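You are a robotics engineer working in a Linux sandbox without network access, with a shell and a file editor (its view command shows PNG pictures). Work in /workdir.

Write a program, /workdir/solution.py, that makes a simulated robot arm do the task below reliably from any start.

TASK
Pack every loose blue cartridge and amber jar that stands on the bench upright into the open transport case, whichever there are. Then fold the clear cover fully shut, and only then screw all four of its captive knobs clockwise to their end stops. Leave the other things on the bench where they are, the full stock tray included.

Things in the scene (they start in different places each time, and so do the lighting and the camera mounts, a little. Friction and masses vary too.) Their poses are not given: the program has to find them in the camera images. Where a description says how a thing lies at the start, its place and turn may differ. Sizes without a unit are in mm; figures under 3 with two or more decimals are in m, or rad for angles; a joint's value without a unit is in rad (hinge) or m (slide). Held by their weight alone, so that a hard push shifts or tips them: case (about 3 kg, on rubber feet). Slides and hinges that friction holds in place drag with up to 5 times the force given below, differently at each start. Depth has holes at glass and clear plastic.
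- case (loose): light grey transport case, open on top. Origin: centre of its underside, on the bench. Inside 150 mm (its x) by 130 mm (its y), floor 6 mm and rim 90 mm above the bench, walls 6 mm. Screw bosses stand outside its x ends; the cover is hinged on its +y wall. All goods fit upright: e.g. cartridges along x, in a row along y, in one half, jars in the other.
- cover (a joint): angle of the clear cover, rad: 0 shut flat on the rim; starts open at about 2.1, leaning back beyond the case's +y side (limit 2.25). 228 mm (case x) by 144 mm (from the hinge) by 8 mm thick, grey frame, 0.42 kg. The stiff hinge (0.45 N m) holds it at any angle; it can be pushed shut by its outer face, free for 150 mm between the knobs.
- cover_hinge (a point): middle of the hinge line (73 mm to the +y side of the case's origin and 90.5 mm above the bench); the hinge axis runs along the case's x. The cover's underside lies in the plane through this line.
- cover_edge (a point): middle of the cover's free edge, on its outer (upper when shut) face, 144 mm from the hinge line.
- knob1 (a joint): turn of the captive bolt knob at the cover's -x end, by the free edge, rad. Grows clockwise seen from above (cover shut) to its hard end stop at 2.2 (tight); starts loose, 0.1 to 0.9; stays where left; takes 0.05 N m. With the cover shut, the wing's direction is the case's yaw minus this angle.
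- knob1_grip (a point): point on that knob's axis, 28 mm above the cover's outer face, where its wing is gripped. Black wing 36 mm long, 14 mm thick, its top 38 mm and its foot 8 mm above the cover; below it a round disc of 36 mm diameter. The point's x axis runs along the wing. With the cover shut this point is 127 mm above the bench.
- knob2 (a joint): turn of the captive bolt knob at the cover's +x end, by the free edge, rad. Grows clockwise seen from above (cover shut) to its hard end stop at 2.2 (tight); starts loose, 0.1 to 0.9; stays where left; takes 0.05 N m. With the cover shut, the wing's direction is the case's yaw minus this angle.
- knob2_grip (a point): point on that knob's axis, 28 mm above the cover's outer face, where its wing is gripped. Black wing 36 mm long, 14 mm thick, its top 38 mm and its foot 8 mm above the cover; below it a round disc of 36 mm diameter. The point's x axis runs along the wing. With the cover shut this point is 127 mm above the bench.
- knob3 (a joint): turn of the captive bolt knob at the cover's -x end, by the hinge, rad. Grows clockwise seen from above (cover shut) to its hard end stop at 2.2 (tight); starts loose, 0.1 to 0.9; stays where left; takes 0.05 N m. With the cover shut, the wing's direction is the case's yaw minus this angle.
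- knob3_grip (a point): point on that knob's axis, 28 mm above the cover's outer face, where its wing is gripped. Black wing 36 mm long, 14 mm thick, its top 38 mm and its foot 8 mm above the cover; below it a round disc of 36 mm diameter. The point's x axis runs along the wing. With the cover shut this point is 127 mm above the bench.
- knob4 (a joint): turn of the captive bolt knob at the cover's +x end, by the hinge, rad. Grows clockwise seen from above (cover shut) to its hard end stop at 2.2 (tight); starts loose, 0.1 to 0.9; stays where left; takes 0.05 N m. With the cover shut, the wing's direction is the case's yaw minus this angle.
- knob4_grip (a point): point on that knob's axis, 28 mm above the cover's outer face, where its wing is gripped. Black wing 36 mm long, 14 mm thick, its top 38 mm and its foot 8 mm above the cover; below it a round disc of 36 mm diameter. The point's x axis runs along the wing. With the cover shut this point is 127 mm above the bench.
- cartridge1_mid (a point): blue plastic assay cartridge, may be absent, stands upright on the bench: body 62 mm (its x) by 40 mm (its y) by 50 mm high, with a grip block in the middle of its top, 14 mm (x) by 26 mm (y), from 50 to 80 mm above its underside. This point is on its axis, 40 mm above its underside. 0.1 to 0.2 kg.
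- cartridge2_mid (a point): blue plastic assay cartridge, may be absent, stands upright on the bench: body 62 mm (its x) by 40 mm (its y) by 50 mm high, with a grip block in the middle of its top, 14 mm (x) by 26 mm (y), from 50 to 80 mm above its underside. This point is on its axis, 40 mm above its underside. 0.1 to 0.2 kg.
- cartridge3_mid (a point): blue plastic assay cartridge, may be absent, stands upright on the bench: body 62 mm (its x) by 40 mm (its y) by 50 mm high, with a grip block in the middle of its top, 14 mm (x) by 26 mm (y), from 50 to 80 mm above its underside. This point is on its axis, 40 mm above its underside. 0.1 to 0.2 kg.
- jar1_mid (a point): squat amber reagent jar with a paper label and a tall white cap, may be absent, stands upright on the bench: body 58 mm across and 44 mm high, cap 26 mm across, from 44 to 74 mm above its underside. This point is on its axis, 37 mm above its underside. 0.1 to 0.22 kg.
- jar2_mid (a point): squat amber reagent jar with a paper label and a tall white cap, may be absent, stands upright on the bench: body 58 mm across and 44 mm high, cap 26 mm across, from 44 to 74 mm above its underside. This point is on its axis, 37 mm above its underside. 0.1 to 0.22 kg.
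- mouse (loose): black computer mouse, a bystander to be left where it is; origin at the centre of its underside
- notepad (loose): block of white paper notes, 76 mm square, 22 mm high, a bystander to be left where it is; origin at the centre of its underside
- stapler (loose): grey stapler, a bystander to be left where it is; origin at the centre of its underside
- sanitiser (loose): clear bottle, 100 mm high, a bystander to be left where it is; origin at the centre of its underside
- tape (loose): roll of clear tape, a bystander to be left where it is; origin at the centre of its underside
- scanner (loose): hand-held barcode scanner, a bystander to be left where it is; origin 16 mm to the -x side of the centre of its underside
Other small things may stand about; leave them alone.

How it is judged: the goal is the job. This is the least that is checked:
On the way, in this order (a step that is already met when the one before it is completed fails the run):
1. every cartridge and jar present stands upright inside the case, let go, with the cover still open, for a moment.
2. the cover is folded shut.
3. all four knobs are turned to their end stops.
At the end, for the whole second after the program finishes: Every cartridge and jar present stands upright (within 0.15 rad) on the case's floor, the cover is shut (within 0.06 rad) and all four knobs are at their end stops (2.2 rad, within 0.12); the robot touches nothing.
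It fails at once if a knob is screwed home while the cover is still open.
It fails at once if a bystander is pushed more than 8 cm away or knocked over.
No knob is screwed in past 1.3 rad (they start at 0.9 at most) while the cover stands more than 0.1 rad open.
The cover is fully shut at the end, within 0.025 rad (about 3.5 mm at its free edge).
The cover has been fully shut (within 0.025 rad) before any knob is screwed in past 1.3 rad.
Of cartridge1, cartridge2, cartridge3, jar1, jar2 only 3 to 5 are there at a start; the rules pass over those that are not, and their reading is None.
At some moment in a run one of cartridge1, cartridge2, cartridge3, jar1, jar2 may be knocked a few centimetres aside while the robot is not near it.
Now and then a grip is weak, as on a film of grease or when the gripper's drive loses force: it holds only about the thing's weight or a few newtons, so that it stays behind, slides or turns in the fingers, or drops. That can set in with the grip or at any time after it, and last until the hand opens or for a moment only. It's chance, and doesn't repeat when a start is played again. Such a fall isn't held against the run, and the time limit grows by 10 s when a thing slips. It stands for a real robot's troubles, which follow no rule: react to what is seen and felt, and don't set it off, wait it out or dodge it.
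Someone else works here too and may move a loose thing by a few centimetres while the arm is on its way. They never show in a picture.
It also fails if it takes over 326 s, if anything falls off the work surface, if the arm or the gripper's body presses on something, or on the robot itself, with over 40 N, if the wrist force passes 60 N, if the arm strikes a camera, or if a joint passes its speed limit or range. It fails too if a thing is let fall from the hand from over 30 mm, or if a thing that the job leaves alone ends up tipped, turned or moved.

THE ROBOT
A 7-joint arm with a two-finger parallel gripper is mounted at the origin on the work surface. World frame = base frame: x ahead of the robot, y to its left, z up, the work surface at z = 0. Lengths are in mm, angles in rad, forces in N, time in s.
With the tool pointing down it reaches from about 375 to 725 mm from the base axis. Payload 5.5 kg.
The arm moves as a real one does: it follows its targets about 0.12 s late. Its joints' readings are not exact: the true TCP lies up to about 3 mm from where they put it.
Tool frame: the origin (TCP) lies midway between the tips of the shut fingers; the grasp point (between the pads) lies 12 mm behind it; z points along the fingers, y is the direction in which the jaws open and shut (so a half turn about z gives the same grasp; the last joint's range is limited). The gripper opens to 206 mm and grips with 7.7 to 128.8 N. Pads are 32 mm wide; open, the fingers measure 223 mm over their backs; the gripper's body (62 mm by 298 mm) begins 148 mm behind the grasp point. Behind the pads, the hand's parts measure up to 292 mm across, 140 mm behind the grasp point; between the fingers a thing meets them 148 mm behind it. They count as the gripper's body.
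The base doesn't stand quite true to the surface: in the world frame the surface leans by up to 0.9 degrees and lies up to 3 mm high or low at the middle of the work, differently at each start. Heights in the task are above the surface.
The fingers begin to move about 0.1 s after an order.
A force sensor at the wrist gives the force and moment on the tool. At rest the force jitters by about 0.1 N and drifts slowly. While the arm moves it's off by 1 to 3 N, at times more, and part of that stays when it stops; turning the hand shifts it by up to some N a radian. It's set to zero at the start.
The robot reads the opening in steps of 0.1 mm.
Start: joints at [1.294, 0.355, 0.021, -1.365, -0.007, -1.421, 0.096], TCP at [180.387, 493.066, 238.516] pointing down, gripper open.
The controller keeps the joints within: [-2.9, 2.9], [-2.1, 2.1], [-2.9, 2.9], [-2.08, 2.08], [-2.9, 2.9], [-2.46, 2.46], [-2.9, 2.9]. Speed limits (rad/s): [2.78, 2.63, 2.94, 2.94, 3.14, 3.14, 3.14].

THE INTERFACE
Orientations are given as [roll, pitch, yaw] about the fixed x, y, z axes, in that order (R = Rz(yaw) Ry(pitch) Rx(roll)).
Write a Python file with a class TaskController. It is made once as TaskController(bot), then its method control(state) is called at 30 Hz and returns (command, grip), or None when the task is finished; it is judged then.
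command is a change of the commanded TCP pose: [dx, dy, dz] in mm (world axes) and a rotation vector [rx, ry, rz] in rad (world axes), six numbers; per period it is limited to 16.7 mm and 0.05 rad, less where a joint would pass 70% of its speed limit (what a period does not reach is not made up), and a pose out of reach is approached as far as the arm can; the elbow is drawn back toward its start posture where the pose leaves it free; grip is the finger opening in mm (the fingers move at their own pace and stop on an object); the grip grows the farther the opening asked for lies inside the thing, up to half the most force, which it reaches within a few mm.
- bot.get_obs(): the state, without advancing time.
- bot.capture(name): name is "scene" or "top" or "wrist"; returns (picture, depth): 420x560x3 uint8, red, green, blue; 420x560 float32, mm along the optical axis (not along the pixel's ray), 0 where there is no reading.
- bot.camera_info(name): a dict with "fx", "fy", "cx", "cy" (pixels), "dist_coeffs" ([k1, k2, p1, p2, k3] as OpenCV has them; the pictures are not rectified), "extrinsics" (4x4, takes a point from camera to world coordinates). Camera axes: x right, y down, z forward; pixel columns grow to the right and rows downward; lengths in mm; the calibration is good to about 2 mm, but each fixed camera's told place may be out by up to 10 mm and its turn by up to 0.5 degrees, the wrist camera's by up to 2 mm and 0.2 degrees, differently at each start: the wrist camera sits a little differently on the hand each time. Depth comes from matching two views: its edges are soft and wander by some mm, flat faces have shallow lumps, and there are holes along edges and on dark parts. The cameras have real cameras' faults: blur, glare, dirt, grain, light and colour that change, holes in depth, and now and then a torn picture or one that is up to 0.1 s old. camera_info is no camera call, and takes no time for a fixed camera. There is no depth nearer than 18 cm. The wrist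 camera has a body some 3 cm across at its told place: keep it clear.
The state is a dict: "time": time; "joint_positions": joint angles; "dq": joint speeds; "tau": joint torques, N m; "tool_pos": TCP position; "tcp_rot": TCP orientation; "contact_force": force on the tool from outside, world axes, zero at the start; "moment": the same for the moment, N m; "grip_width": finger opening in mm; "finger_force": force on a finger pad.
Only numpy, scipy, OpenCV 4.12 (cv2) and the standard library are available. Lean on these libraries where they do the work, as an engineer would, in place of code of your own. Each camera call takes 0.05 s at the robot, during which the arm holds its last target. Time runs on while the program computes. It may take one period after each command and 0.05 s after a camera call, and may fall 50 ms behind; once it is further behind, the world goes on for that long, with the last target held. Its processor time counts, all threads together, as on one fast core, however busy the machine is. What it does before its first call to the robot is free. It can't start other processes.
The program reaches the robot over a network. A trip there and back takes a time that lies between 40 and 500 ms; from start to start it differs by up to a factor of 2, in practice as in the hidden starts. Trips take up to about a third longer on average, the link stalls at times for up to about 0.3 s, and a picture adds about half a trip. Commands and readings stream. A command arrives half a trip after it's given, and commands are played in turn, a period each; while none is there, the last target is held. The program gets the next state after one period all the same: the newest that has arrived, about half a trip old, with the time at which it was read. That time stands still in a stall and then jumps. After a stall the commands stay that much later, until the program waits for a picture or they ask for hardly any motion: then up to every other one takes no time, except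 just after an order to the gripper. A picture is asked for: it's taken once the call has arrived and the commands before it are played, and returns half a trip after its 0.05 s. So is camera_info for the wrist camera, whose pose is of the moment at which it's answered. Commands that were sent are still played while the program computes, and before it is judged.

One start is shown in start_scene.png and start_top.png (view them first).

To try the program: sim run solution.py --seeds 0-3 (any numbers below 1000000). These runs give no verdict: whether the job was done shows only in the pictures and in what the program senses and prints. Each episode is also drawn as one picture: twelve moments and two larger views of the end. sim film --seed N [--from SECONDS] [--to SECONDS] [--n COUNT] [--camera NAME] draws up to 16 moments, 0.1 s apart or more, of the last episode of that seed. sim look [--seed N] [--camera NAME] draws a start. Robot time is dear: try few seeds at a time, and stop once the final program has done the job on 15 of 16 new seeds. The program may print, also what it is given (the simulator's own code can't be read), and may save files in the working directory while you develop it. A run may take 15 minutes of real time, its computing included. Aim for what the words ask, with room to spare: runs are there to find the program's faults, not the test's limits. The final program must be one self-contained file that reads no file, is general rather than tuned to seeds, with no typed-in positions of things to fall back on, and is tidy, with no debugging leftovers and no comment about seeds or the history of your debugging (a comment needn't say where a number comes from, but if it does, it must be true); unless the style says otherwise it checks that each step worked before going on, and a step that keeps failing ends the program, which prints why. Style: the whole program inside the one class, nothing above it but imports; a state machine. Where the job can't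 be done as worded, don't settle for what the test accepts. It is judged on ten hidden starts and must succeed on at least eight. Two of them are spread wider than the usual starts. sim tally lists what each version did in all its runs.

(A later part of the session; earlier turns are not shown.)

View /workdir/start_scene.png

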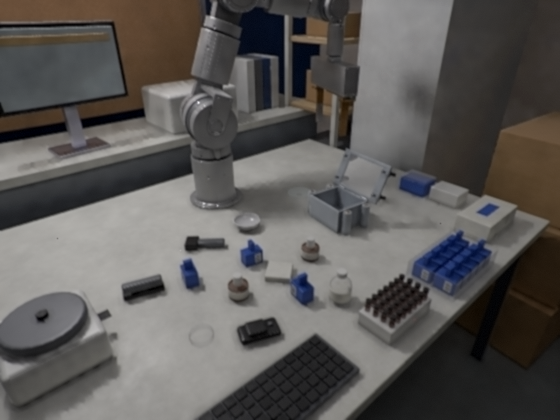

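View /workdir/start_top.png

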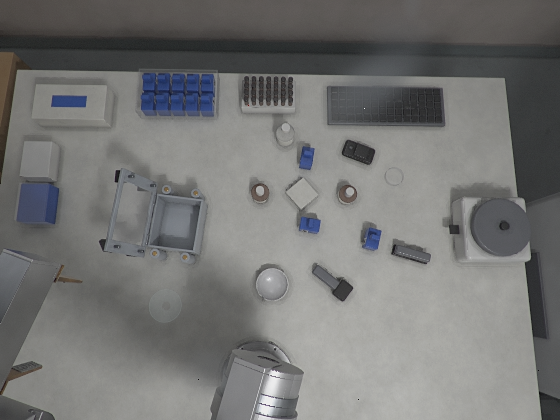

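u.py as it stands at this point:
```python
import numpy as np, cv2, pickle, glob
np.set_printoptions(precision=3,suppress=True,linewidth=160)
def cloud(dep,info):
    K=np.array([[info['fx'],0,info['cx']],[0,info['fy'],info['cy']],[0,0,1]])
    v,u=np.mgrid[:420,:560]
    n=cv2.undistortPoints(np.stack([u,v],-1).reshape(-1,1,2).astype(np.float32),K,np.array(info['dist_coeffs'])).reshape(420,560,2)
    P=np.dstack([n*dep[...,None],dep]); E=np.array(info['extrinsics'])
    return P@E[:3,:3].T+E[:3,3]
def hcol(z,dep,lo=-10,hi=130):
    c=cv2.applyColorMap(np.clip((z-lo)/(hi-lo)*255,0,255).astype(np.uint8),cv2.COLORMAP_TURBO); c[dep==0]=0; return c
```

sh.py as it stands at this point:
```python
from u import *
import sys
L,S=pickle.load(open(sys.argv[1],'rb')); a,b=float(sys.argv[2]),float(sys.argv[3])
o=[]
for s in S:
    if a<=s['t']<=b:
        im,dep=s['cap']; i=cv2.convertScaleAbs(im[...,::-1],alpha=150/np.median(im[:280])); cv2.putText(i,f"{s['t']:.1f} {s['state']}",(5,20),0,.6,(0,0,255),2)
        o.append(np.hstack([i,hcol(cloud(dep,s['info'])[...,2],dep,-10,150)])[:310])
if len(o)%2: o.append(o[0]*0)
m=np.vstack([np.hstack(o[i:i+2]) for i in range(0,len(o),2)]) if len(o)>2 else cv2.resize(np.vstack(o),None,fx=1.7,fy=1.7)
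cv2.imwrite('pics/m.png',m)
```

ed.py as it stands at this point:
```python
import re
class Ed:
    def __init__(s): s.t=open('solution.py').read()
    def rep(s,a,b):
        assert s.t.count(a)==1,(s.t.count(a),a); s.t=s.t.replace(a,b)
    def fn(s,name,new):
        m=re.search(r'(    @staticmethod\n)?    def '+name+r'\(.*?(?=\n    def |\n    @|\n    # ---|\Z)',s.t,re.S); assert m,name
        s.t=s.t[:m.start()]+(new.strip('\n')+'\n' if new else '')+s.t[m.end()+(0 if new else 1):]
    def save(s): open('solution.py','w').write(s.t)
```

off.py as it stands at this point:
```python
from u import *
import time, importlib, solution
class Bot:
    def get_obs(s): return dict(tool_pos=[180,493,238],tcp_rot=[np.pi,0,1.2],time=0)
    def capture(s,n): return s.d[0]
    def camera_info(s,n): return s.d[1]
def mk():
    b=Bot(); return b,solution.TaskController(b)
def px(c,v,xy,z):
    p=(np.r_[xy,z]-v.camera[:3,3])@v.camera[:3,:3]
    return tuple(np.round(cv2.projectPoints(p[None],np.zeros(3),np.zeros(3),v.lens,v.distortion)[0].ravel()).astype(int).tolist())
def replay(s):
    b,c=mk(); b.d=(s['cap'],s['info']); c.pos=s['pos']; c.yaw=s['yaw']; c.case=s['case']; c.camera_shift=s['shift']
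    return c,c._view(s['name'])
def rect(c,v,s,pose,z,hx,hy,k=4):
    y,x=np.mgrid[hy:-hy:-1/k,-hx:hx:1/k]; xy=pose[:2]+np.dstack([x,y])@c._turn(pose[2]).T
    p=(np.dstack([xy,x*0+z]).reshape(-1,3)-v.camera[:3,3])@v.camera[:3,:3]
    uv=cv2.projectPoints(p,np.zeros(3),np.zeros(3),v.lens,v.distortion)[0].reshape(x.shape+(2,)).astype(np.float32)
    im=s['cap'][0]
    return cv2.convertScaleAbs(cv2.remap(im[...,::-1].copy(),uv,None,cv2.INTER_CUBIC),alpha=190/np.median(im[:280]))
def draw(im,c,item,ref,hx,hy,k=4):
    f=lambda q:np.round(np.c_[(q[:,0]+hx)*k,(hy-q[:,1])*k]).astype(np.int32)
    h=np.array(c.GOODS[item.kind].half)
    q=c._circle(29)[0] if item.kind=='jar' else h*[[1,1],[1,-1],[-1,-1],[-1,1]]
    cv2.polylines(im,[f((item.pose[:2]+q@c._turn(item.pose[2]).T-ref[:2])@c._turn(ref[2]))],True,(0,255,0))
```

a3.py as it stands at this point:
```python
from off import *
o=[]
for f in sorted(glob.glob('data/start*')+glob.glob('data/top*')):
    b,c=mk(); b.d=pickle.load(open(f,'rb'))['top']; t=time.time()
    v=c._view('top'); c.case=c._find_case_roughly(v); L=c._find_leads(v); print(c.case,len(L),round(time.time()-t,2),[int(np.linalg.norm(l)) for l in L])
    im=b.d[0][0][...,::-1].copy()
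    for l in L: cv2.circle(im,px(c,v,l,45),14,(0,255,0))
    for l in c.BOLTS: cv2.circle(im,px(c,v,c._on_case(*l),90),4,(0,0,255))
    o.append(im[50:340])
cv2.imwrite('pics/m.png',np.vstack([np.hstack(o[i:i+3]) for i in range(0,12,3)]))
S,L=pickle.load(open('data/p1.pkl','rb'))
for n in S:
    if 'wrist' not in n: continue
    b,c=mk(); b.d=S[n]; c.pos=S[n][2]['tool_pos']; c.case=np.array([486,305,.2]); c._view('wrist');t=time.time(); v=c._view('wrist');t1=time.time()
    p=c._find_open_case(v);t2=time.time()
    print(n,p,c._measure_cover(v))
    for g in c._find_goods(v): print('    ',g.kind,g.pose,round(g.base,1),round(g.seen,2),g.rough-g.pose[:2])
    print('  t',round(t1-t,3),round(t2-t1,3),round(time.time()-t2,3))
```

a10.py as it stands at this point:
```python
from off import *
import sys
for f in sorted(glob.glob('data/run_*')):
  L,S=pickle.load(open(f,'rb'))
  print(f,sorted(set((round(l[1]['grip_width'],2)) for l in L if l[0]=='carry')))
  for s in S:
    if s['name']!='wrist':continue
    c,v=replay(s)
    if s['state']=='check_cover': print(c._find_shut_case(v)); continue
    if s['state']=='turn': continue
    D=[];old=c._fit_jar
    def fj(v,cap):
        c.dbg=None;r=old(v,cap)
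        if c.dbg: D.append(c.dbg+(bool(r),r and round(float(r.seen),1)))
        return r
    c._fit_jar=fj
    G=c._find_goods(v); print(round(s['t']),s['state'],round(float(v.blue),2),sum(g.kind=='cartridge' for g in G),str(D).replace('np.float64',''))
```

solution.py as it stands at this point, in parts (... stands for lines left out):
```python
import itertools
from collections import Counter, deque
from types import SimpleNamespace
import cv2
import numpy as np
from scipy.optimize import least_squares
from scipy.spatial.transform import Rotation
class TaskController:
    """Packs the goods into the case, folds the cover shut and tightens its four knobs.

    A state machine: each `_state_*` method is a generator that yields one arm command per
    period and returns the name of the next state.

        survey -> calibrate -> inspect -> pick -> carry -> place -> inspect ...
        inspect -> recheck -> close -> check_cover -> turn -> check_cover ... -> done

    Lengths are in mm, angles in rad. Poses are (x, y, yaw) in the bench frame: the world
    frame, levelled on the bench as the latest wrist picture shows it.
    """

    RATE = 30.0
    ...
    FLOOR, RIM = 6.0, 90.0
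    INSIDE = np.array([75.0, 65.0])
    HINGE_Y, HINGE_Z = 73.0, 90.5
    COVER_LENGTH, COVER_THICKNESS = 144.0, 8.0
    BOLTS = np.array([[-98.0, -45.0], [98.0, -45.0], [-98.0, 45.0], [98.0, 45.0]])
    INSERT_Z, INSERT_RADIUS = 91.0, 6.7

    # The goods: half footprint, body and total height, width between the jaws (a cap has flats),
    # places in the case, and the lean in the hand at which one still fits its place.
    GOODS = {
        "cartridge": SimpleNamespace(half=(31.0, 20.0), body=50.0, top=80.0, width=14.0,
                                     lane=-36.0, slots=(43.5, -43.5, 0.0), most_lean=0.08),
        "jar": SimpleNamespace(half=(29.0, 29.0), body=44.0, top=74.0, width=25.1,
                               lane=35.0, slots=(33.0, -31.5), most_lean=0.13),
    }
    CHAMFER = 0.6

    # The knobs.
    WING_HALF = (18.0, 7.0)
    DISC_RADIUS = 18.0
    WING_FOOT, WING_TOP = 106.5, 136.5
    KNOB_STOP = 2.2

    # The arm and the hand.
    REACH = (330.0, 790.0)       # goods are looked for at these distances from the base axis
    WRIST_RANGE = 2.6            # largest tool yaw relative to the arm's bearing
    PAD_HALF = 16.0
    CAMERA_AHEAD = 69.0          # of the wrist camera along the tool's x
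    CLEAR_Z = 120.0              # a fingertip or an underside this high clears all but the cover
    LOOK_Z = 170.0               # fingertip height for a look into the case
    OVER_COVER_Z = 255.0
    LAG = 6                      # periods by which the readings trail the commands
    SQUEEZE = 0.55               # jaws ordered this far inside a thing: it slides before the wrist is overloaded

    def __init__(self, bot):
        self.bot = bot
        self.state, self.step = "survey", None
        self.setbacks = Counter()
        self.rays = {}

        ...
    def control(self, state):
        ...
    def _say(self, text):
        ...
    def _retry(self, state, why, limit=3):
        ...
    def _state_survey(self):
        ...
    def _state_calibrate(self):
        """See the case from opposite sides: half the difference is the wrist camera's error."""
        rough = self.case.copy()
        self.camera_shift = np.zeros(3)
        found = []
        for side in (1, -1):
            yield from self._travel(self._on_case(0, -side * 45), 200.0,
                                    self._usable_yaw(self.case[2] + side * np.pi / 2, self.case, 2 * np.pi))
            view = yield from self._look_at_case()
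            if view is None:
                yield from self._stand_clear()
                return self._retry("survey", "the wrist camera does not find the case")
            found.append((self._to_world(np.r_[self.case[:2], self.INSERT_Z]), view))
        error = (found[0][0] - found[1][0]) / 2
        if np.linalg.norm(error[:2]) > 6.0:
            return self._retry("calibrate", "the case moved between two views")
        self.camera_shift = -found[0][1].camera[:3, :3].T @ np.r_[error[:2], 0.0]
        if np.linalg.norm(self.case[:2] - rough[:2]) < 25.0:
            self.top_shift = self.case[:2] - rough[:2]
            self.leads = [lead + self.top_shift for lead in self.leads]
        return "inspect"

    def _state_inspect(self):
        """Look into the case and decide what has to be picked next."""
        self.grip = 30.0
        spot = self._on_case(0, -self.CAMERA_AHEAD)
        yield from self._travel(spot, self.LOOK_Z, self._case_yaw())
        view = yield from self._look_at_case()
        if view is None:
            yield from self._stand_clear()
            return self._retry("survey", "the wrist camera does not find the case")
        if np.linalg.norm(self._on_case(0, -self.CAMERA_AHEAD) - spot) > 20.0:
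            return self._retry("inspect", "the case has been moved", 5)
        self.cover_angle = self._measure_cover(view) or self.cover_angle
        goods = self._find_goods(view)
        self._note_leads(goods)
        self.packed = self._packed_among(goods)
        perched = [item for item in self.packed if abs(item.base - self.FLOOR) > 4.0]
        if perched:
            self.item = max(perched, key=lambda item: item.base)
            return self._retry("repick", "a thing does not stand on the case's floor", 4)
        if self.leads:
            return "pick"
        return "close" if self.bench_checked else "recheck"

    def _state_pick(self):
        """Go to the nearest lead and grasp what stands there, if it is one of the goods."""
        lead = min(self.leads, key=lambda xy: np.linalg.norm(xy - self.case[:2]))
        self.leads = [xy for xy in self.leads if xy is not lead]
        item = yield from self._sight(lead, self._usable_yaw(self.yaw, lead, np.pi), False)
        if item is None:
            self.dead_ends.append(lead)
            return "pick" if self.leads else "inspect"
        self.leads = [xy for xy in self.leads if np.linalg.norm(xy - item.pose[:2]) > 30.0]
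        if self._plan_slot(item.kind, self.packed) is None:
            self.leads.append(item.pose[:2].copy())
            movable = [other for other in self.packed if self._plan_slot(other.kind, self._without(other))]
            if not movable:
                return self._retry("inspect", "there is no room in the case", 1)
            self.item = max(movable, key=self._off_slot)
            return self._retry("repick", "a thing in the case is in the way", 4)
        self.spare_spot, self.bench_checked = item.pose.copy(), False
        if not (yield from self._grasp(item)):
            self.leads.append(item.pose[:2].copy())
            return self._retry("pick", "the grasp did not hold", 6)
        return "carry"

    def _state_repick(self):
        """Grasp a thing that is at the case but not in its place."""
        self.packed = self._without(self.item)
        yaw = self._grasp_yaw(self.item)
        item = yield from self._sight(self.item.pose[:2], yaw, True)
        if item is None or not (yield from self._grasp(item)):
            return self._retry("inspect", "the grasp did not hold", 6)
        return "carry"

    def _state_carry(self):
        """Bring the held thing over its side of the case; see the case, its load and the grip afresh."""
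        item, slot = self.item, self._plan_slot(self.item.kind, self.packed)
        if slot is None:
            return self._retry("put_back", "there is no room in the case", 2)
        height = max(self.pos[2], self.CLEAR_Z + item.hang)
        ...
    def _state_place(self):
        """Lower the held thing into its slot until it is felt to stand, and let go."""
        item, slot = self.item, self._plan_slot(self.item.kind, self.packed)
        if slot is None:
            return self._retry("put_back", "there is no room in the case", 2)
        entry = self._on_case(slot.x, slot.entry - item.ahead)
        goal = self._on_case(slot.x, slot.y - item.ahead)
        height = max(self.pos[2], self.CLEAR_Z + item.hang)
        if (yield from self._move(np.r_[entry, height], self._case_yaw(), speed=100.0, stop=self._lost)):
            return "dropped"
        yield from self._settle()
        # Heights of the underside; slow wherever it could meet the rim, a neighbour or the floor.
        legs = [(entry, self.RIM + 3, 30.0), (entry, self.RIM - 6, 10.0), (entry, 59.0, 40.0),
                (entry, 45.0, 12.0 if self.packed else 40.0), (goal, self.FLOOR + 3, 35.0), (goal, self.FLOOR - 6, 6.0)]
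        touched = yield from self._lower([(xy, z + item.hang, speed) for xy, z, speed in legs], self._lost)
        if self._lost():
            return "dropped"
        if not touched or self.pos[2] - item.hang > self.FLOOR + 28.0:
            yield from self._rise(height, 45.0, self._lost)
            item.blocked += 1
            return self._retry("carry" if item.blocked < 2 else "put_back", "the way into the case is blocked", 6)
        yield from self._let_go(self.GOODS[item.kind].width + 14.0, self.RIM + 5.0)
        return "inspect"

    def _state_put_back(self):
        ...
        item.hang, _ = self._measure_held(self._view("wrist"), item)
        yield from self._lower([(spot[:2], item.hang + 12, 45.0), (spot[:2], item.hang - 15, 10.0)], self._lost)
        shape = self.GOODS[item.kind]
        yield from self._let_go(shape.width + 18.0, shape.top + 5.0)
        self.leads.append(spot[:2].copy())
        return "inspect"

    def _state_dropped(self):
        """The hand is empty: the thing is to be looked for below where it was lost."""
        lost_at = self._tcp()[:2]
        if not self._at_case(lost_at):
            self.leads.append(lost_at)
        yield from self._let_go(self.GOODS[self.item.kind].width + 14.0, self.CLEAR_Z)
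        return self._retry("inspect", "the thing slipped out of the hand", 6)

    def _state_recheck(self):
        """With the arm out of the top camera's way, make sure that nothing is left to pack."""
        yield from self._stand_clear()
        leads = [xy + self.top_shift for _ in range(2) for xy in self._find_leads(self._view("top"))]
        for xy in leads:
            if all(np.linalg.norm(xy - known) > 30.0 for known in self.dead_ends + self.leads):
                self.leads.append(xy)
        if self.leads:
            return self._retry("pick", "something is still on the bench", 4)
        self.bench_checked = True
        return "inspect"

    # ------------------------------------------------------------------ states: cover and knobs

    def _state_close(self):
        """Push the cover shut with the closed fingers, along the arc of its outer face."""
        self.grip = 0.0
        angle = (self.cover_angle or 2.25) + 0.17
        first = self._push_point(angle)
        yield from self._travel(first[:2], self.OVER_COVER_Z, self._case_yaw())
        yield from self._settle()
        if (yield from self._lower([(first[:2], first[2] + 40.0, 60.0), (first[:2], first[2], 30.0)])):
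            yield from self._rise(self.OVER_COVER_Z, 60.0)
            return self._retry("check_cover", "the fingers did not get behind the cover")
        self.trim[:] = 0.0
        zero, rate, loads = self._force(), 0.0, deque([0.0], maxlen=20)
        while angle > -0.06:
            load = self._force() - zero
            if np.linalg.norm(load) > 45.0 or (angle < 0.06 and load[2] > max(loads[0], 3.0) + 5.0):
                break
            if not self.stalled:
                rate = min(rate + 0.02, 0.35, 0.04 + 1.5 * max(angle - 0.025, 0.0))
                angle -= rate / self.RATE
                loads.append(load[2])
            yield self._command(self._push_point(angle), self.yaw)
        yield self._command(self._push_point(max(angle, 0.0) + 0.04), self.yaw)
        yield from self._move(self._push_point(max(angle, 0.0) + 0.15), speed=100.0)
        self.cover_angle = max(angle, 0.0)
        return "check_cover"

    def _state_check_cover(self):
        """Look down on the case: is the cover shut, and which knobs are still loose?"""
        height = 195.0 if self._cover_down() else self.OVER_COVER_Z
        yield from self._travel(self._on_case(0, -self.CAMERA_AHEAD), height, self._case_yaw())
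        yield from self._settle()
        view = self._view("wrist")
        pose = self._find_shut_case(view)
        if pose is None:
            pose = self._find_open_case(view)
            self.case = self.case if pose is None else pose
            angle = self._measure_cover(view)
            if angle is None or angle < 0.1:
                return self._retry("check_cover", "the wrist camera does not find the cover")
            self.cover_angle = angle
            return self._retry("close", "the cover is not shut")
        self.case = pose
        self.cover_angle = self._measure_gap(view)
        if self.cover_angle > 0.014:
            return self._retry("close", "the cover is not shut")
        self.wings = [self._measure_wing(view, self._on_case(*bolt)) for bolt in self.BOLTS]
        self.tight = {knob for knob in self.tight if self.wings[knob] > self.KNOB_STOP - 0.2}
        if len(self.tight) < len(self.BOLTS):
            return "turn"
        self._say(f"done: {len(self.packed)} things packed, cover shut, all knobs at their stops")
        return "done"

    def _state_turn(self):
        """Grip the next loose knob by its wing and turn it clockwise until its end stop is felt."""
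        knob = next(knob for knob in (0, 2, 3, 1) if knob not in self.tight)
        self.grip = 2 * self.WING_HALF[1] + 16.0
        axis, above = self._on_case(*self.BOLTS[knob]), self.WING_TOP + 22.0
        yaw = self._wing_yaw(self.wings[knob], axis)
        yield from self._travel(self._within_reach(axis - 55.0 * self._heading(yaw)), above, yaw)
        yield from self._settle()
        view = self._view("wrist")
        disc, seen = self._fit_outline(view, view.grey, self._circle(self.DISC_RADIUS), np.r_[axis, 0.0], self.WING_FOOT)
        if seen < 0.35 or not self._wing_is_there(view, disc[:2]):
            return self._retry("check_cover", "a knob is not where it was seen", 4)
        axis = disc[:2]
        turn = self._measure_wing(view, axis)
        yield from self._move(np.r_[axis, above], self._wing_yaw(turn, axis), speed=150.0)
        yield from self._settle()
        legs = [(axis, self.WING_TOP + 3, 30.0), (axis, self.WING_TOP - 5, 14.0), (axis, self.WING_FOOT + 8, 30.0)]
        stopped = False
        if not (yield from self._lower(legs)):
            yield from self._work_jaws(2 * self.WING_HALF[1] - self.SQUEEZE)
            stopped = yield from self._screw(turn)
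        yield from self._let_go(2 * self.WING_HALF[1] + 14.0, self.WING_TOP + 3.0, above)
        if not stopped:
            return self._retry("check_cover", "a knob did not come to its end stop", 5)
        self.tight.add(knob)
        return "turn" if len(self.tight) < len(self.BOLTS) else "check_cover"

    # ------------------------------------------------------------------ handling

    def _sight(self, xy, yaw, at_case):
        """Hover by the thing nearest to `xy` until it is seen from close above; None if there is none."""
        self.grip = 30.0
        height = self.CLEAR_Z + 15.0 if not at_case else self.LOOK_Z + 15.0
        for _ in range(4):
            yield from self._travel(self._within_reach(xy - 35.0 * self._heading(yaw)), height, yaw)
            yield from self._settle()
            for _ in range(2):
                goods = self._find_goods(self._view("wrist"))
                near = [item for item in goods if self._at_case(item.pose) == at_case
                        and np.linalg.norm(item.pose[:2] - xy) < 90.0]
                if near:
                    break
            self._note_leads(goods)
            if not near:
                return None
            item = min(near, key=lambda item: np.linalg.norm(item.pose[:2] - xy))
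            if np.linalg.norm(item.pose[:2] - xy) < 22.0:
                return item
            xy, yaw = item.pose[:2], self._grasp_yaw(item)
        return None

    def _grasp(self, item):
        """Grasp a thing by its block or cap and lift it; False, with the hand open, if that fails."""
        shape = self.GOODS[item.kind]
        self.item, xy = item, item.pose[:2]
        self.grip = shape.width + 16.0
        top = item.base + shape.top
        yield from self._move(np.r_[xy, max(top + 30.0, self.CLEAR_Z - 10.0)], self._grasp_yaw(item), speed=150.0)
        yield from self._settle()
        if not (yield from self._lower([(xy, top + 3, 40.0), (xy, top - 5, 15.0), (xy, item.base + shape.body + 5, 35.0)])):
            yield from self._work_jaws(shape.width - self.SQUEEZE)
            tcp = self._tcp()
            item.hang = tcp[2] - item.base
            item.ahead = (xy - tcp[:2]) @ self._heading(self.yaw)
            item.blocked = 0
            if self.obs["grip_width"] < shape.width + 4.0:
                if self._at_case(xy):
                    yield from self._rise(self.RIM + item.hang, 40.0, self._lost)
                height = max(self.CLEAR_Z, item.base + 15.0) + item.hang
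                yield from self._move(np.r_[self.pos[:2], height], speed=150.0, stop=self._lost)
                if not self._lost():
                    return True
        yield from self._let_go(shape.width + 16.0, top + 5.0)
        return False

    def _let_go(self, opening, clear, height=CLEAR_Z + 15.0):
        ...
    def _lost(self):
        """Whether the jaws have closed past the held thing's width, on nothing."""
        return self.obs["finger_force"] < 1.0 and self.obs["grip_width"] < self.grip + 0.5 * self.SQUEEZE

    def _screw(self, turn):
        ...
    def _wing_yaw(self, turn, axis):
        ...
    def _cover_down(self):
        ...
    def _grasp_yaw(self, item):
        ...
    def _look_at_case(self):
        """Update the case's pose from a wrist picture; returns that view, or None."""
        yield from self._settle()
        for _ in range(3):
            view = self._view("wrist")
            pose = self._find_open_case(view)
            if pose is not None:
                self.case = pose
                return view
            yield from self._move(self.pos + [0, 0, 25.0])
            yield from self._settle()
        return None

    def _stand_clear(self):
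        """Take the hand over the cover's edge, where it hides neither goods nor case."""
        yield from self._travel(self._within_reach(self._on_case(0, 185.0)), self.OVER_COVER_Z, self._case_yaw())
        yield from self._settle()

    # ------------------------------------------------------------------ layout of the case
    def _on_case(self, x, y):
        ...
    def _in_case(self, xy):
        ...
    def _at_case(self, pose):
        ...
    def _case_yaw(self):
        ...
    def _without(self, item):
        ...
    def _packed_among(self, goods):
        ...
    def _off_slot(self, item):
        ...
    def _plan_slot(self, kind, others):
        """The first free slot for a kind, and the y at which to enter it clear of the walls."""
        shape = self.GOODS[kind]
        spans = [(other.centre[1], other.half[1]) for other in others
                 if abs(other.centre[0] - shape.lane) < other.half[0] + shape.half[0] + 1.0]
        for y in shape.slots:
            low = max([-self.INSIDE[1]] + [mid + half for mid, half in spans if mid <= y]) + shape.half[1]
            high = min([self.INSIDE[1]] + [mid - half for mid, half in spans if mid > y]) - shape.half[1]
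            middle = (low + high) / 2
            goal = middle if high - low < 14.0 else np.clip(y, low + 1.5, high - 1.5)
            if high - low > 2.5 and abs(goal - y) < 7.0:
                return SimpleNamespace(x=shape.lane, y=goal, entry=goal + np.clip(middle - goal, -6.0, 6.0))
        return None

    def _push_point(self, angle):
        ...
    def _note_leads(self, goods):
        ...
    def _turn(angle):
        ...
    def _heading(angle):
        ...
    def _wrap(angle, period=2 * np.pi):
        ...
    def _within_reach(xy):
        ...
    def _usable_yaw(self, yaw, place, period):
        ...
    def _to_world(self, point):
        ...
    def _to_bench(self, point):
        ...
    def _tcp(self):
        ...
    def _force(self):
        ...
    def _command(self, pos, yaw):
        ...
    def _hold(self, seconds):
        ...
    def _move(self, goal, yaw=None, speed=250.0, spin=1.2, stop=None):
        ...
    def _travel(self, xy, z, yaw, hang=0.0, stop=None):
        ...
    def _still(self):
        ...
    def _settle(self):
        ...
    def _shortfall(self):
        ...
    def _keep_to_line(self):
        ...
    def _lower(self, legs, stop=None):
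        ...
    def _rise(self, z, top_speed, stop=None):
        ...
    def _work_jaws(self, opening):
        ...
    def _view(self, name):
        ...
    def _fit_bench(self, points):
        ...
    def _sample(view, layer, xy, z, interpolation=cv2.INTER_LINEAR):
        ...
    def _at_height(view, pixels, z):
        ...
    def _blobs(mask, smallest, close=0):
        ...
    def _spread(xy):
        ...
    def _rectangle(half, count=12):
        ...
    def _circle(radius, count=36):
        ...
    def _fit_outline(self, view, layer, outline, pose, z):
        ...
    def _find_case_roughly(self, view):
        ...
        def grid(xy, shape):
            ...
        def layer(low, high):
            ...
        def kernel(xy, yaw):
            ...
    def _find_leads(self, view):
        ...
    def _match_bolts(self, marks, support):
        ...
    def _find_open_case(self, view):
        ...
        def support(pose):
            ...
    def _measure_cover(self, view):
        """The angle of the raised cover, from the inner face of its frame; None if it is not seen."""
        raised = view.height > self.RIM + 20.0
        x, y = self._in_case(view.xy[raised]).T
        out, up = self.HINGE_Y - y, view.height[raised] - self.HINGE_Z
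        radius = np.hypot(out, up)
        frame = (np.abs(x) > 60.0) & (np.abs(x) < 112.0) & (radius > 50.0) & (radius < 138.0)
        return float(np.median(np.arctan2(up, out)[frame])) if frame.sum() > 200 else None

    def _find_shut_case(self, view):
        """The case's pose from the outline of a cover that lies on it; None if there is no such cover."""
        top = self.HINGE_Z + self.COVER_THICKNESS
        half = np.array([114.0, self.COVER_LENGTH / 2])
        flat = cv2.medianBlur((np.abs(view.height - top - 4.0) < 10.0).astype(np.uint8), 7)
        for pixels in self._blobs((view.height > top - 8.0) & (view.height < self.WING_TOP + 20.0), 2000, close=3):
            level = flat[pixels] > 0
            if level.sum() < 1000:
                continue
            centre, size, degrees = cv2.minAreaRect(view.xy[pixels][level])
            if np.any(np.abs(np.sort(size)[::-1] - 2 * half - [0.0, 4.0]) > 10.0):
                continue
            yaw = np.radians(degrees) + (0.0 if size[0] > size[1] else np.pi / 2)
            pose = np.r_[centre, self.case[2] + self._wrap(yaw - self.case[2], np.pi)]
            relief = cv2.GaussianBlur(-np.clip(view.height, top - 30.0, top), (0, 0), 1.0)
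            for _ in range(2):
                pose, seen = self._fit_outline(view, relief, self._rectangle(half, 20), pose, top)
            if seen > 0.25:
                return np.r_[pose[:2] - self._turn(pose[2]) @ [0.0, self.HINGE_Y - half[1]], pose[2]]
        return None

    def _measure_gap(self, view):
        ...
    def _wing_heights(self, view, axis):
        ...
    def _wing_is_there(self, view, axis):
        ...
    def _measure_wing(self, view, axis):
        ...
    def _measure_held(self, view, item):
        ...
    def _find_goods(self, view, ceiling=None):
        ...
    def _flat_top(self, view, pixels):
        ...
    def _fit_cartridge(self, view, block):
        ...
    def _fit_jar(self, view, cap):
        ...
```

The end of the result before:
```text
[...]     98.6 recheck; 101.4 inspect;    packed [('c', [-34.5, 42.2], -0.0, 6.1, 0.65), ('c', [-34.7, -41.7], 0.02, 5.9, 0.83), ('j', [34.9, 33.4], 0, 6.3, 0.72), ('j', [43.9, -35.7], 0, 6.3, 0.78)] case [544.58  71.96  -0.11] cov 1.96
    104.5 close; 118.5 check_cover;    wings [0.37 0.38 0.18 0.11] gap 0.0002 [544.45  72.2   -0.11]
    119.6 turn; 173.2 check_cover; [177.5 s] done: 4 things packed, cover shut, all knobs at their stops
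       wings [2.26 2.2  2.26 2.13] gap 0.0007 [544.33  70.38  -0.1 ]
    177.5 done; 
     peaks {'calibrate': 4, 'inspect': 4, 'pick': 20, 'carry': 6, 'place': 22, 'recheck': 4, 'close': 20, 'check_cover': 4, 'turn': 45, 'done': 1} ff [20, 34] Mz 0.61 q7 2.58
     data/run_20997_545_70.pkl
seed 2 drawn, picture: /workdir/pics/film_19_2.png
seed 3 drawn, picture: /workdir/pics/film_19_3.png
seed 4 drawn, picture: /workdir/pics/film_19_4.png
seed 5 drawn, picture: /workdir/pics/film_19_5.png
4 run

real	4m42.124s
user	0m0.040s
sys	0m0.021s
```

```bash
cd /workdir; cat > pk.py <<'E'
from u import *
import sys
for f in sys.argv[1:]:
  L,S=pickle.load(open(f,'rb')); print(f)
  F=np.array([np.linalg.norm(l[1]['contact_force']) for l in L])
  for i in range(3,len(F)-3):
    if F[i]>24 and F[i]==F[max(i-40,0):i+40].max(): print('  ',L[i][0],L[i][1]['time'],L[i][1]['contact_force'],round(L[i][5][2],1),L[i][1]['moment'])
E
python3 pk.py data/run_209*; python3 sh.py data/run_20964* 153 154; cp pics/m.png pics/m2.png; python3 sh.py data/run_20964* 0 14
```

View /workdir/pics/m2.png

View /workdir/pics/m.png

```text
data/run_20959_570_110.pkl
   pick 63.1 [-8.364  6.677 35.727] 54.2 [2.061 2.264 0.019]
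   turn 108.7833 [-19.083   0.687  44.992] 113.5 [0.806 5.354 0.268]
   turn 121.6 [-7.767 -3.02  31.806] 114.1 [-0.578  1.969  0.144]
   turn 136.2417 [-0.455 -2.754 27.836] 113.6 [-0.705  0.326  0.226]
   turn 147.3083 [-20.354  -0.292  42.438] 113.4 [0.331 5.768 0.264]
data/run_20964_575_70.pkl
   pick 40.7333 [-4.53   7.766 29.292] 53.3 [ 1.68   1.619 -0.05 ]
   place 74.125 [-2.613  2.499 24.6  ] 59.5 [0.751 0.995 0.   ]
   turn 115.25 [-8.995 -0.737 36.051] 113.9 [-0.447  2.838  0.131]
   turn 127.2417 [-10.411  -4.707  32.585] 113.8 [-1.597  3.337  0.139]
   turn 149.5833 [ 0.789 -3.65  24.051] 114.1 [-1.211 -0.036  0.196]
data/run_20975_550_40.pkl
   pick 38.2667 [-5.704  4.308 36.341] 54.1 [1.682 1.301 0.002]
   turn 126.7833 [-7.882 -1.761 33.642] 113.9 [-0.384  2.355  0.137]
   turn 136.5 [-12.128   5.165  22.153] 114.2 [1.22  3.882 0.205]
   turn 138.7667 [-8.24  -3.383 30.683] 113.9 [-0.758  2.243  0.145]
   turn 147.6167 [-8.54   1.985 28.692] 113.4 [0.88  2.083 0.229]
   turn 150.0167 [-19.989   0.452  32.979] 113.3 [-0.044  5.574  0.276]
   turn 162.7083 [-15.661   1.159  31.216] 113.9 [0.254 4.163 0.204]
data/run_20997_545_70.pkl
   turn 129.9083 [-15.049  -0.437  42.191] 113.6 [0.857 4.793 0.148]
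   turn 146.6583 [-9.758 -6.474 23.084] 113.2 [-0.991  3.191  0.11 ]
   turn 159.3667 [-14.444  -7.19   30.761] 113.9 [-1.189  4.588  0.111]
   turn 171.475 [-13.175  -4.452  32.428] 113.9 [-0.338  4.205  0.011]
```

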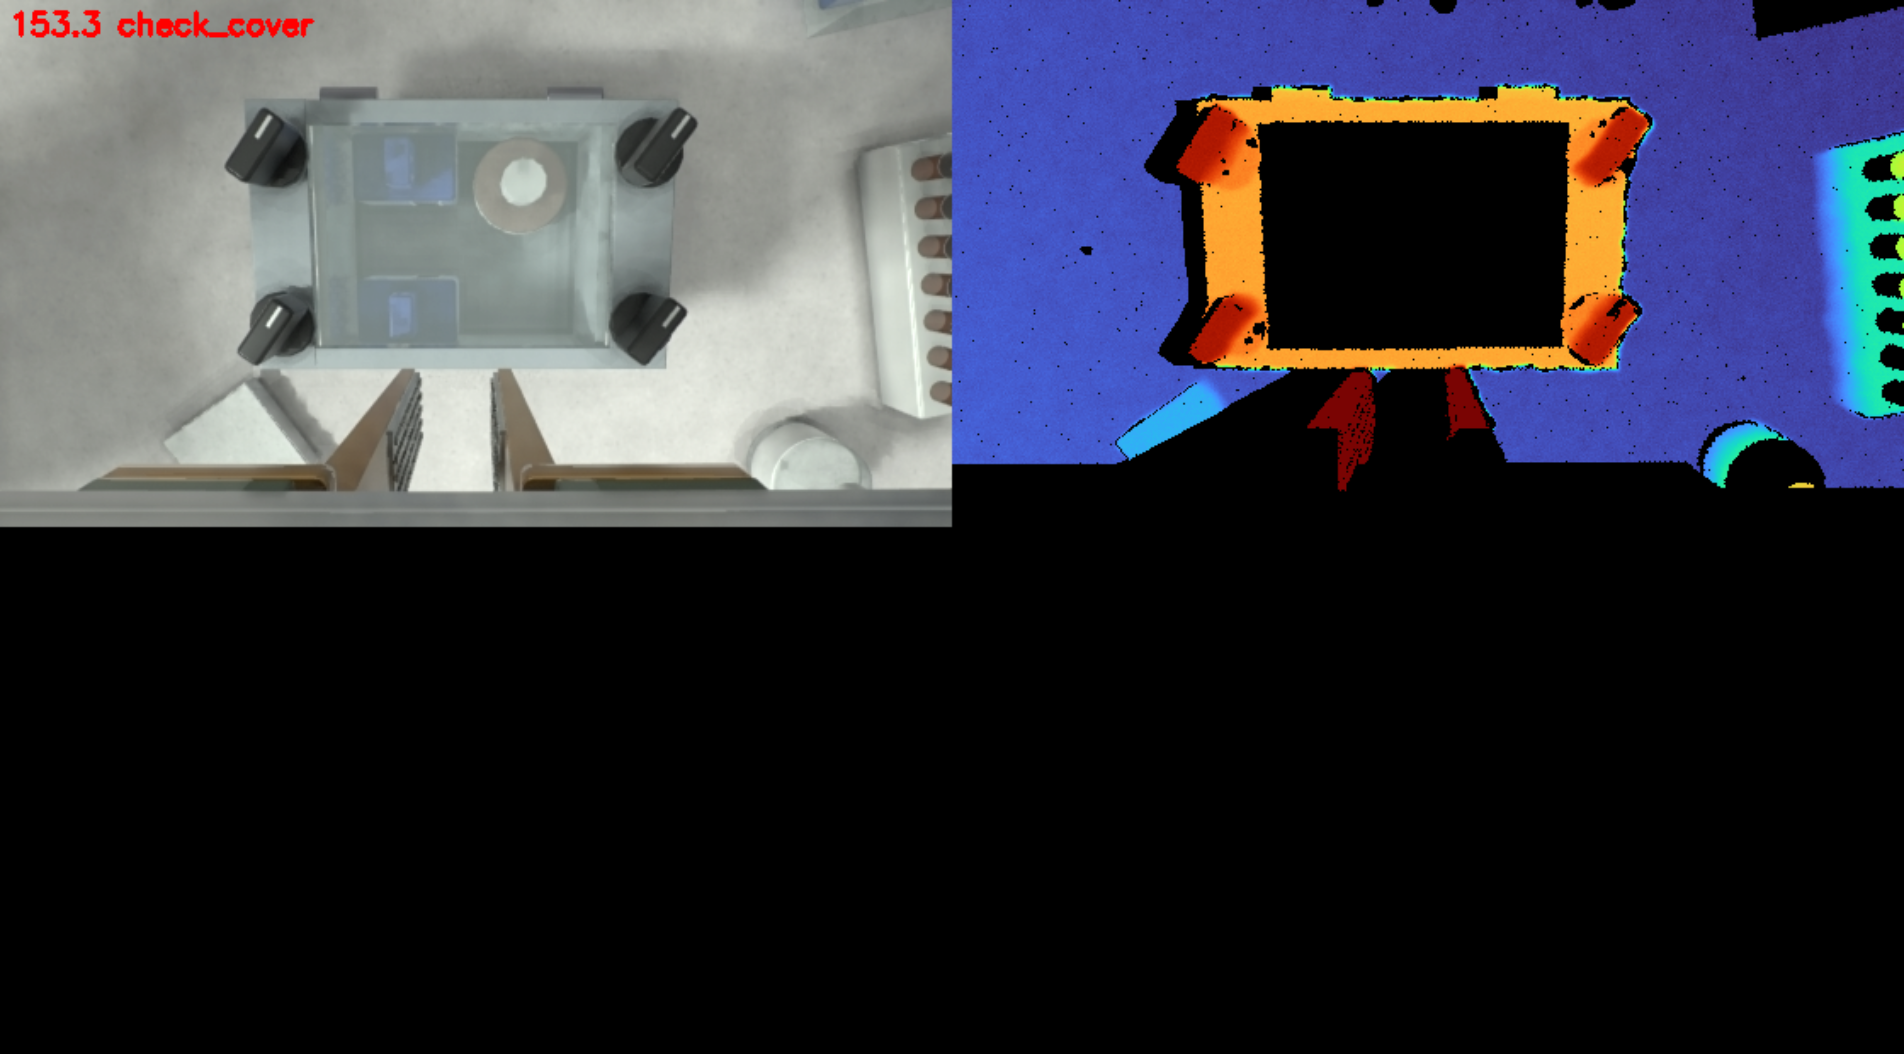

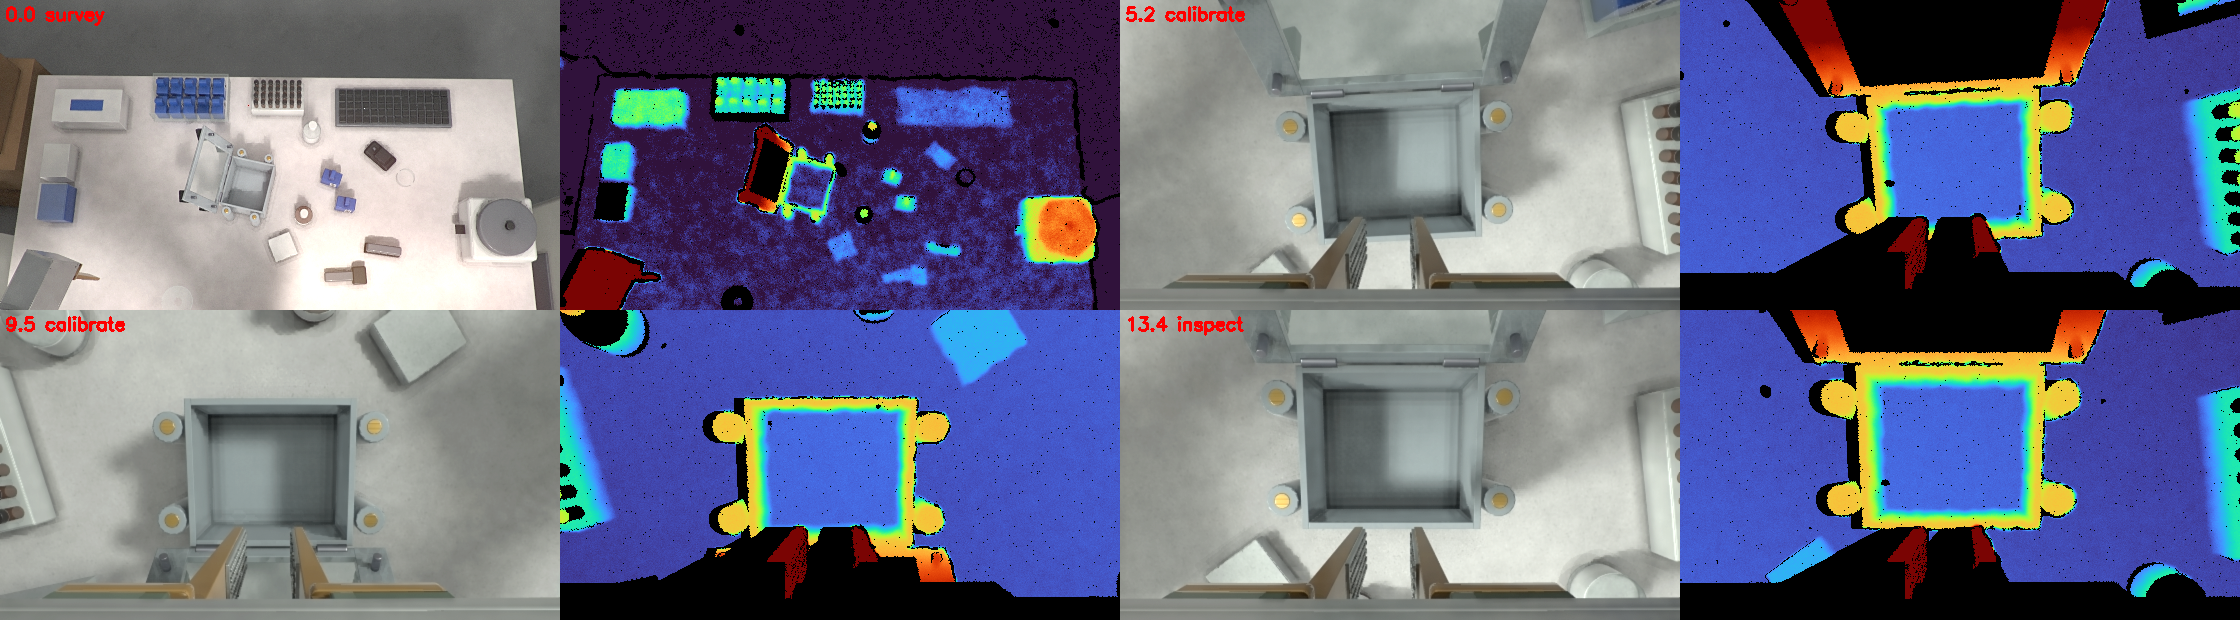

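```bash
cd /workdir; cat > e4.py <<'E'
from ed import Ed
e=Ed()
e.rep('''    # The goods: half footprint, body and total height, width between the jaws (a cap has flats),
    # places in the case, and the lean in the hand at which one still fits its place.''','''    # The goods: half footprint, body and total height, width of the gripped part, the openings for
    # a light and a firm grip, places in the case, and the lean in the hand that still fits a place.
    # The arm is stiff, so whatever rests on something is gripped lightly: it slides before it jams.''')
e.rep("top=80.0, width=14.0,","top=80.0, width=14.0, light=13.78, firm=13.45,")
e.rep("top=74.0, width=25.1,","top=74.0, width=26.0, light=24.6, firm=24.3,")
e.rep("slots=(43.5, -43.5, 0.0)","slots=(44.0, -44.0, 0.0)")
e.rep("np.clip(y, low + 1.5, high - 1.5)","np.clip(y, low + 1.0, high - 1.0)")
e.rep("    SQUEEZE = 0.55               # jaws ordered this far inside a thing: it slides before the wrist is overloaded\n","")
e.rep("    KNOB_STOP = 2.2\n","    WING_GRIP = 13.78\n    KNOB_STOP = 2.2\n")
e.rep("self._work_jaws(2 * self.WING_HALF[1] - self.SQUEEZE)","self._work_jaws(self.WING_GRIP)")
e.rep("self._work_jaws(shape.width - self.SQUEEZE)","self._work_jaws(shape.light)")
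e.rep("< self.grip + 0.5 * self.SQUEEZE","< self.GOODS[self.item.kind].firm + 0.2")
e.rep('''                if self._at_case(xy):
                    yield from self._rise(self.RIM + item.hang, 40.0, self._lost)
''','''                yield from self._rise(self.pos[2] + 8.0, 40.0)
                self.grip = shape.firm
                if self._at_case(xy):
                    yield from self._rise(self.RIM + item.hang, 40.0, self._lost)
''')
e.fn('_state_inspect','''
    def _state_inspect(self):
        """Look into the case and decide what has to be done next."""
        count = len(self.packed)
        for x in (0.0, -35.0, 35.0, 0.0):
            seen = yield from self._look_inside(x)
            if seen is None:
                yield from self._stand_clear()
                return self._retry("survey", "the wrist camera does not find the case")
            if len(seen) >= count:
                break
        else:
            return self._retry("inspect", "not all that was packed is seen standing in the case", 1)
        self.packed = seen
        perched = [item for item in self.packed if abs(item.base - self.FLOOR) > 4.0]
        if perched:
            self.item = max(perched, key=lambda item: item.base)
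            return self._retry("repick", "a thing does not stand on the case's floor", 4)
        if self.leads:
            return "pick"
        return "close" if self.bench_checked else "recheck"
''')
e.rep('''        yield from self._let_go(self.GOODS[item.kind].width + 14.0, self.RIM + 5.0)
''','''        yield from self._let_go(self.GOODS[item.kind].width + 14.0, self.RIM + 5.0)
        item.centre, item.half = np.array([slot.x, slot.y]), np.array(self.GOODS[item.kind].half)
        self.packed.append(item)
''')
e.fn('_state_repick','''
    def _state_repick(self):
        """Grasp a thing that is at the case but not in its place."""
        others = self._without(self.item)
        item = yield from self._sight(self.item.pose[:2], self._grasp_yaw(self.item), at_case=True)
        if item is None:
            return self._retry("inspect", "the thing to be moved is not found")
        self.packed = others
        return "carry" if (yield from self._grasp(item)) else "dropped"
''')
e.fn('_state_dropped','''
    def _state_dropped(self):
        """The hand is empty: find the thing again, in the case or on the bench, near where it was lost."""
        kind, lost_at = self.item.kind, self._tcp()[:2]
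        if self._retry("dropped", "the thing slipped out of the hand", 6) == "failed":
            return "failed"
        yield from self._let_go(self.GOODS[kind].width + 14.0, self.CLEAR_Z)
        back = self.spare_spot[:2] - lost_at
        for spot in (lost_at, lost_at + 0.5 * back):
            if np.linalg.norm(spot - self.case[:2]) < 170.0:
                seen = yield from self._look_inside()
                if seen is not None and len(seen) > len(self.packed):
                    return "inspect"
            item = yield from self._sight(spot, self._usable_yaw(self.yaw, spot, np.pi), radius=160.0, kind=kind)
            if item is not None:
                return "pick"
        self._say(f"giving up: the {kind} that slipped is not standing upright anywhere near")
        return "failed"
''')
e.rep("item = yield from self._sight(lead, self._usable_yaw(self.yaw, lead, np.pi), False)","item = yield from self._sight(lead, self._usable_yaw(self.yaw, lead, np.pi))")
e.rep('''        if not (yield from self._grasp(item)):
            self.leads.append(item.pose[:2].copy())
            return self._retry("pick", "the grasp did not hold", 6)
        return "carry"
''','''        return "carry" if (yield from self._grasp(item)) else "dropped"
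''')
e.rep('"the thing slipped out of the hand"','"the hand does not hold the thing"')
e.rep('''    def _sight(self, xy, yaw, at_case):''','''    def _sight(self, xy, yaw, at_case=False, radius=90.0, kind=None):''')
e.rep('''                        and np.linalg.norm(item.pose[:2] - xy) < 90.0]''','''                        and kind in (None, item.kind) and np.linalg.norm(item.pose[:2] - xy) < radius]''')
e.rep('''                self.case = pose
                return view
''','''                self.case = pose
                self.cover_angle = self._measure_cover(view) or self.cover_angle
                return view
''')
e.rep('''    def _stand_clear(self):''','''    def _look_inside(self, x=0.0):
        """The goods at the case, seen from straight above it; None if the case is not found."""
        self.grip = 30.0
        for _ in range(3):
            spot = self._on_case(x, -self.CAMERA_AHEAD)
            yield from self._travel(spot, self.LOOK_Z, self._case_yaw())
            view = yield from self._look_at_case()
            if view is None:
                return None
            if np.linalg.norm(self._on_case(x, -self.CAMERA_AHEAD) - spot) < 15.0:
                break
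        goods = self._find_goods(view)
        self._note_leads(goods)
        return self._packed_among(goods)

    def _stand_clear(self):''')
e.rep("(np.abs(x) > 60.0) & (np.abs(x) < 112.0) & (radius > 50.0)","(np.abs(x) > 84.0) & (np.abs(x) < 112.0) & (radius > 50.0)")
e.fn('_find_case_roughly','''
    def _match_heights(self, view, bands, corner, size, cell, yaws, least):
        """The pose at which a template best fits a view's heights on a grid; None if it scores under `least`.

        Each band is (low, high, weight, points that are in it, points that are not).
        """
        half = int(190.0 / cell)

        def grid(xy, shape):
            counts = np.histogram2d(*(xy / cell + 0.5).T, bins=shape, range=[(0, shape[0]), (0, shape[1])])[0]
            return counts.astype(np.float32)

        def kernel(xy, yaw):
            return grid(xy @ self._turn(yaw).T + half * cell, (2 * half + 1,) * 2) / max(len(xy), 1)

        layers = [grid(view.xy[(view.height > low) & (view.height < high)] - corner, size) > 0 for low, high, *_ in bands]
        layers = [cv2.GaussianBlur(layer.astype(np.float32), (0, 0), 1.0) for layer in layers]
        best = (least, None)
        for yaw in yaws:
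            score = sum(weight * cv2.filter2D(layer, -1, kernel(solid, yaw) - kernel(empty, yaw),
                                              borderType=cv2.BORDER_CONSTANT)
                        for layer, (_, _, weight, solid, empty) in zip(layers, bands))
            if score.max() > best[0]:
                best = (score.max(), np.r_[corner + cell * np.array(np.unravel_index(score.argmax(), size)), yaw])
        return best[1]

    def _find_case_roughly(self, view):
        """The open case's pose, from its rim and its raised cover as the top camera sees them."""
        rim = np.r_[self._rectangle(self.INSIDE + 3)[0], np.repeat(self.BOLTS, 4, axis=0)]
        hollow = np.r_[self._rectangle(self.INSIDE - 25)[0], np.linspace([-80, -100], [80, -100], 16)]
        cover = np.r_[np.linspace([-105, 140], [105, 140], 20), np.linspace([-100, 105], [-100, 140], 6),
                      np.linspace([100, 105], [100, 140], 6)]
        bands = [(60.0, 115.0, 1.0, rim, hollow[-16:] if self.packed else hollow), (130.0, 235.0, 0.6, cover, cover[:0])]
        return self._match_heights(view, bands, np.array([100.0, -750.0]), (170, 300), 5.0,
                                   np.arange(-np.pi, np.pi, 0.08), 0.7)
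''')
e.fn('_find_shut_case','''
    def _find_shut_case(self, view):
        """The case's pose from the frame of a cover that lies on it; None if there is no such cover."""
        top = self.HINGE_Z + self.COVER_THICKNESS
        half = np.array([114.0, self.COVER_LENGTH / 2])
        band = (top - 5.0, self.WING_TOP + 10.0, 1.0, self._rectangle(half - 5.0)[0], self._rectangle(half + 5.0)[0])
        pose = self._match_heights(view, [band], self.case[:2] - 200.0, (134, 134), 3.0,
                                   self.case[2] + np.arange(-0.42, 0.43, 0.03), 0.6)
        if pose is None:
            return None
        relief = cv2.GaussianBlur(-np.clip(view.height, top - 30.0, top), (0, 0), 1.0)
        pose, _ = self._fit_outline(view, relief, self._rectangle(half, 20), pose, top)
        return np.r_[pose[:2] - self._turn(pose[2]) @ [0.0, self.HINGE_Y - half[1]], pose[2]]
''')
e.rep("if np.linalg.norm(self.case[:2] - rough[:2]) < 25.0:","if np.linalg.norm(self.case[:2] - rough[:2]) < 20.0:")
e.save()
E
python3 e4.py; cat > a11.py <<'E'
from off import *
for f in sorted(glob.glob('data/run_*')):
  L,S=pickle.load(open(f,'rb'))
  print(f,sorted(set((round(l[1]['grip_width'],2),round(l[1]['finger_force'])) for l in L if l[0]=='carry')))
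  for s in S:
    if s['state'] in('check_cover','calibrate'):
      c,v=replay(s); t=time.time(); p=c._find_shut_case(v); print(s['state'],s['case'],p,round(time.time()-t,2),c._measure_cover(v))
E
python3 a11.py; python3 a3.py | head -12
```

```text
data/run_19989_475_300.pkl [(13.82, 64), (24.99, 64)]
calibrate [475.    300.      0.218] None 0.11 1.8096070268054598
calibrate [481.042 281.216   0.22 ] None 0.1 None
check_cover [481.977 282.651   0.222] [480.828 282.038   0.219] 0.12 0.42542646124196826
check_cover [481.977 282.651   0.222] [481.583 282.74    0.224] 0.12 0.4029431408963213
data/run_20497_550_40.pkl [(13.82, 51), (13.82, 55), (13.96, 11), (13.96, 13), (13.96, 27)]
calibrate [550.     40.     -0.182] None 0.12 1.9736808625759612
calibrate [540.75   30.959  -0.209] None 0.14 None
check_cover [541.314  32.661  -0.209] [540.617  31.93   -0.203] 0.13 0.3997022161515103
check_cover [553.22   29.646  -0.208] [540.628  34.288  -0.21 ] 0.14 0.3853137129951397
check_cover [540.643  34.239  -0.21 ] [540.27   30.802  -0.223] 0.16 0.4624776242132669
data/run_20959_570_110.pkl [(13.96, 20), (25.28, 34)]
calibrate [570.    110.      0.058] None 0.12 2.338574040403527
calibrate [554.813 135.325   0.038] None 0.12 None
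check_cover [555.823 135.894   0.038] [555.291 135.831   0.036] 0.13 0.40055990129882313
check_cover [555.312 135.771   0.035] [555.41  135.188   0.037] 0.13 0.4072701156669687
data/run_20964_575_70.pkl [(13.96, 20), (25.28, 34)]
calibrate [575.     70.     -0.262] None 0.12 2.0139905921499217
calibrate [577.332  65.146  -0.211] None 0.12 None
check_cover [577.638  64.995  -0.211] [577.425  65.925  -0.21 ] 0.14 0.3971982261768935
check_cover [577.529  65.929  -0.21 ] [576.745  65.29   -0.209] 0.13 0.40309058490159505
check_cover [577.529  65.929  -0.21 ] [577.686  65.612  -0.207] 0.13 0.4023694611987359
data/run_20975_550_40.pkl [(13.96, 20), (25.28, 34)]
calibrate [550.     40.     -0.182] None 0.11 1.9703385028974671
calibrate [540.815  30.96   -0.209] None 0.1 None
check_cover [541.318  32.7    -0.209] [540.848  33.298  -0.209] 0.11 0.4010330474437861
check_cover [540.809  33.304  -0.21 ] [540.438  31.548  -0.22 ] 0.12 0.4122258343671222
data/run_20997_545_70.pkl [(13.96, 20), (25.28, 34)]
calibrate [545.     70.     -0.102] None 0.1 1.992770506681388
calibrate [544.924  73.306  -0.112] None 0.1 None
check_cover [544.579  71.962  -0.112] [544.485  72.19   -0.11 ] 0.12 0.39052321607917456
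check_cover [544.452  72.197  -0.11 ] [544.283  70.13   -0.097] 0.12 0.4031124355386435
[475.    300.      0.218] 4 0.84 [657, 584, 698, 577]
[550.     40.     -0.182] 4 0.84 [559, 571, 456, 678]
[570.    110.      0.058] 3 0.7 [672, 579, 476]
[575.     70.     -0.182] 4 0.74 [641, 576, 409, 495]
[545.     70.     -0.102] 4 0.76 [622, 608, 556, 481]
[550.    155.     -0.022] 5 0.85 [553, 707, 553, 665, 586]
[575.    115.      0.138] 4 0.86 [524, 557, 661, 660]
[575.    115.     -0.102] 4 0.77 [595, 531, 662, 480]
[545.    200.      0.138] 5 0.87 [709, 655, 628, 667, 507]
[460.    240.      0.058] 5 0.71 [696, 518, 532, 553, 658]
[575.     70.      0.218] 5 0.72 [686, 546, 430, 698, 495]
[470.    225.     -0.262] 3 0.71 [649, 543, 492]
```

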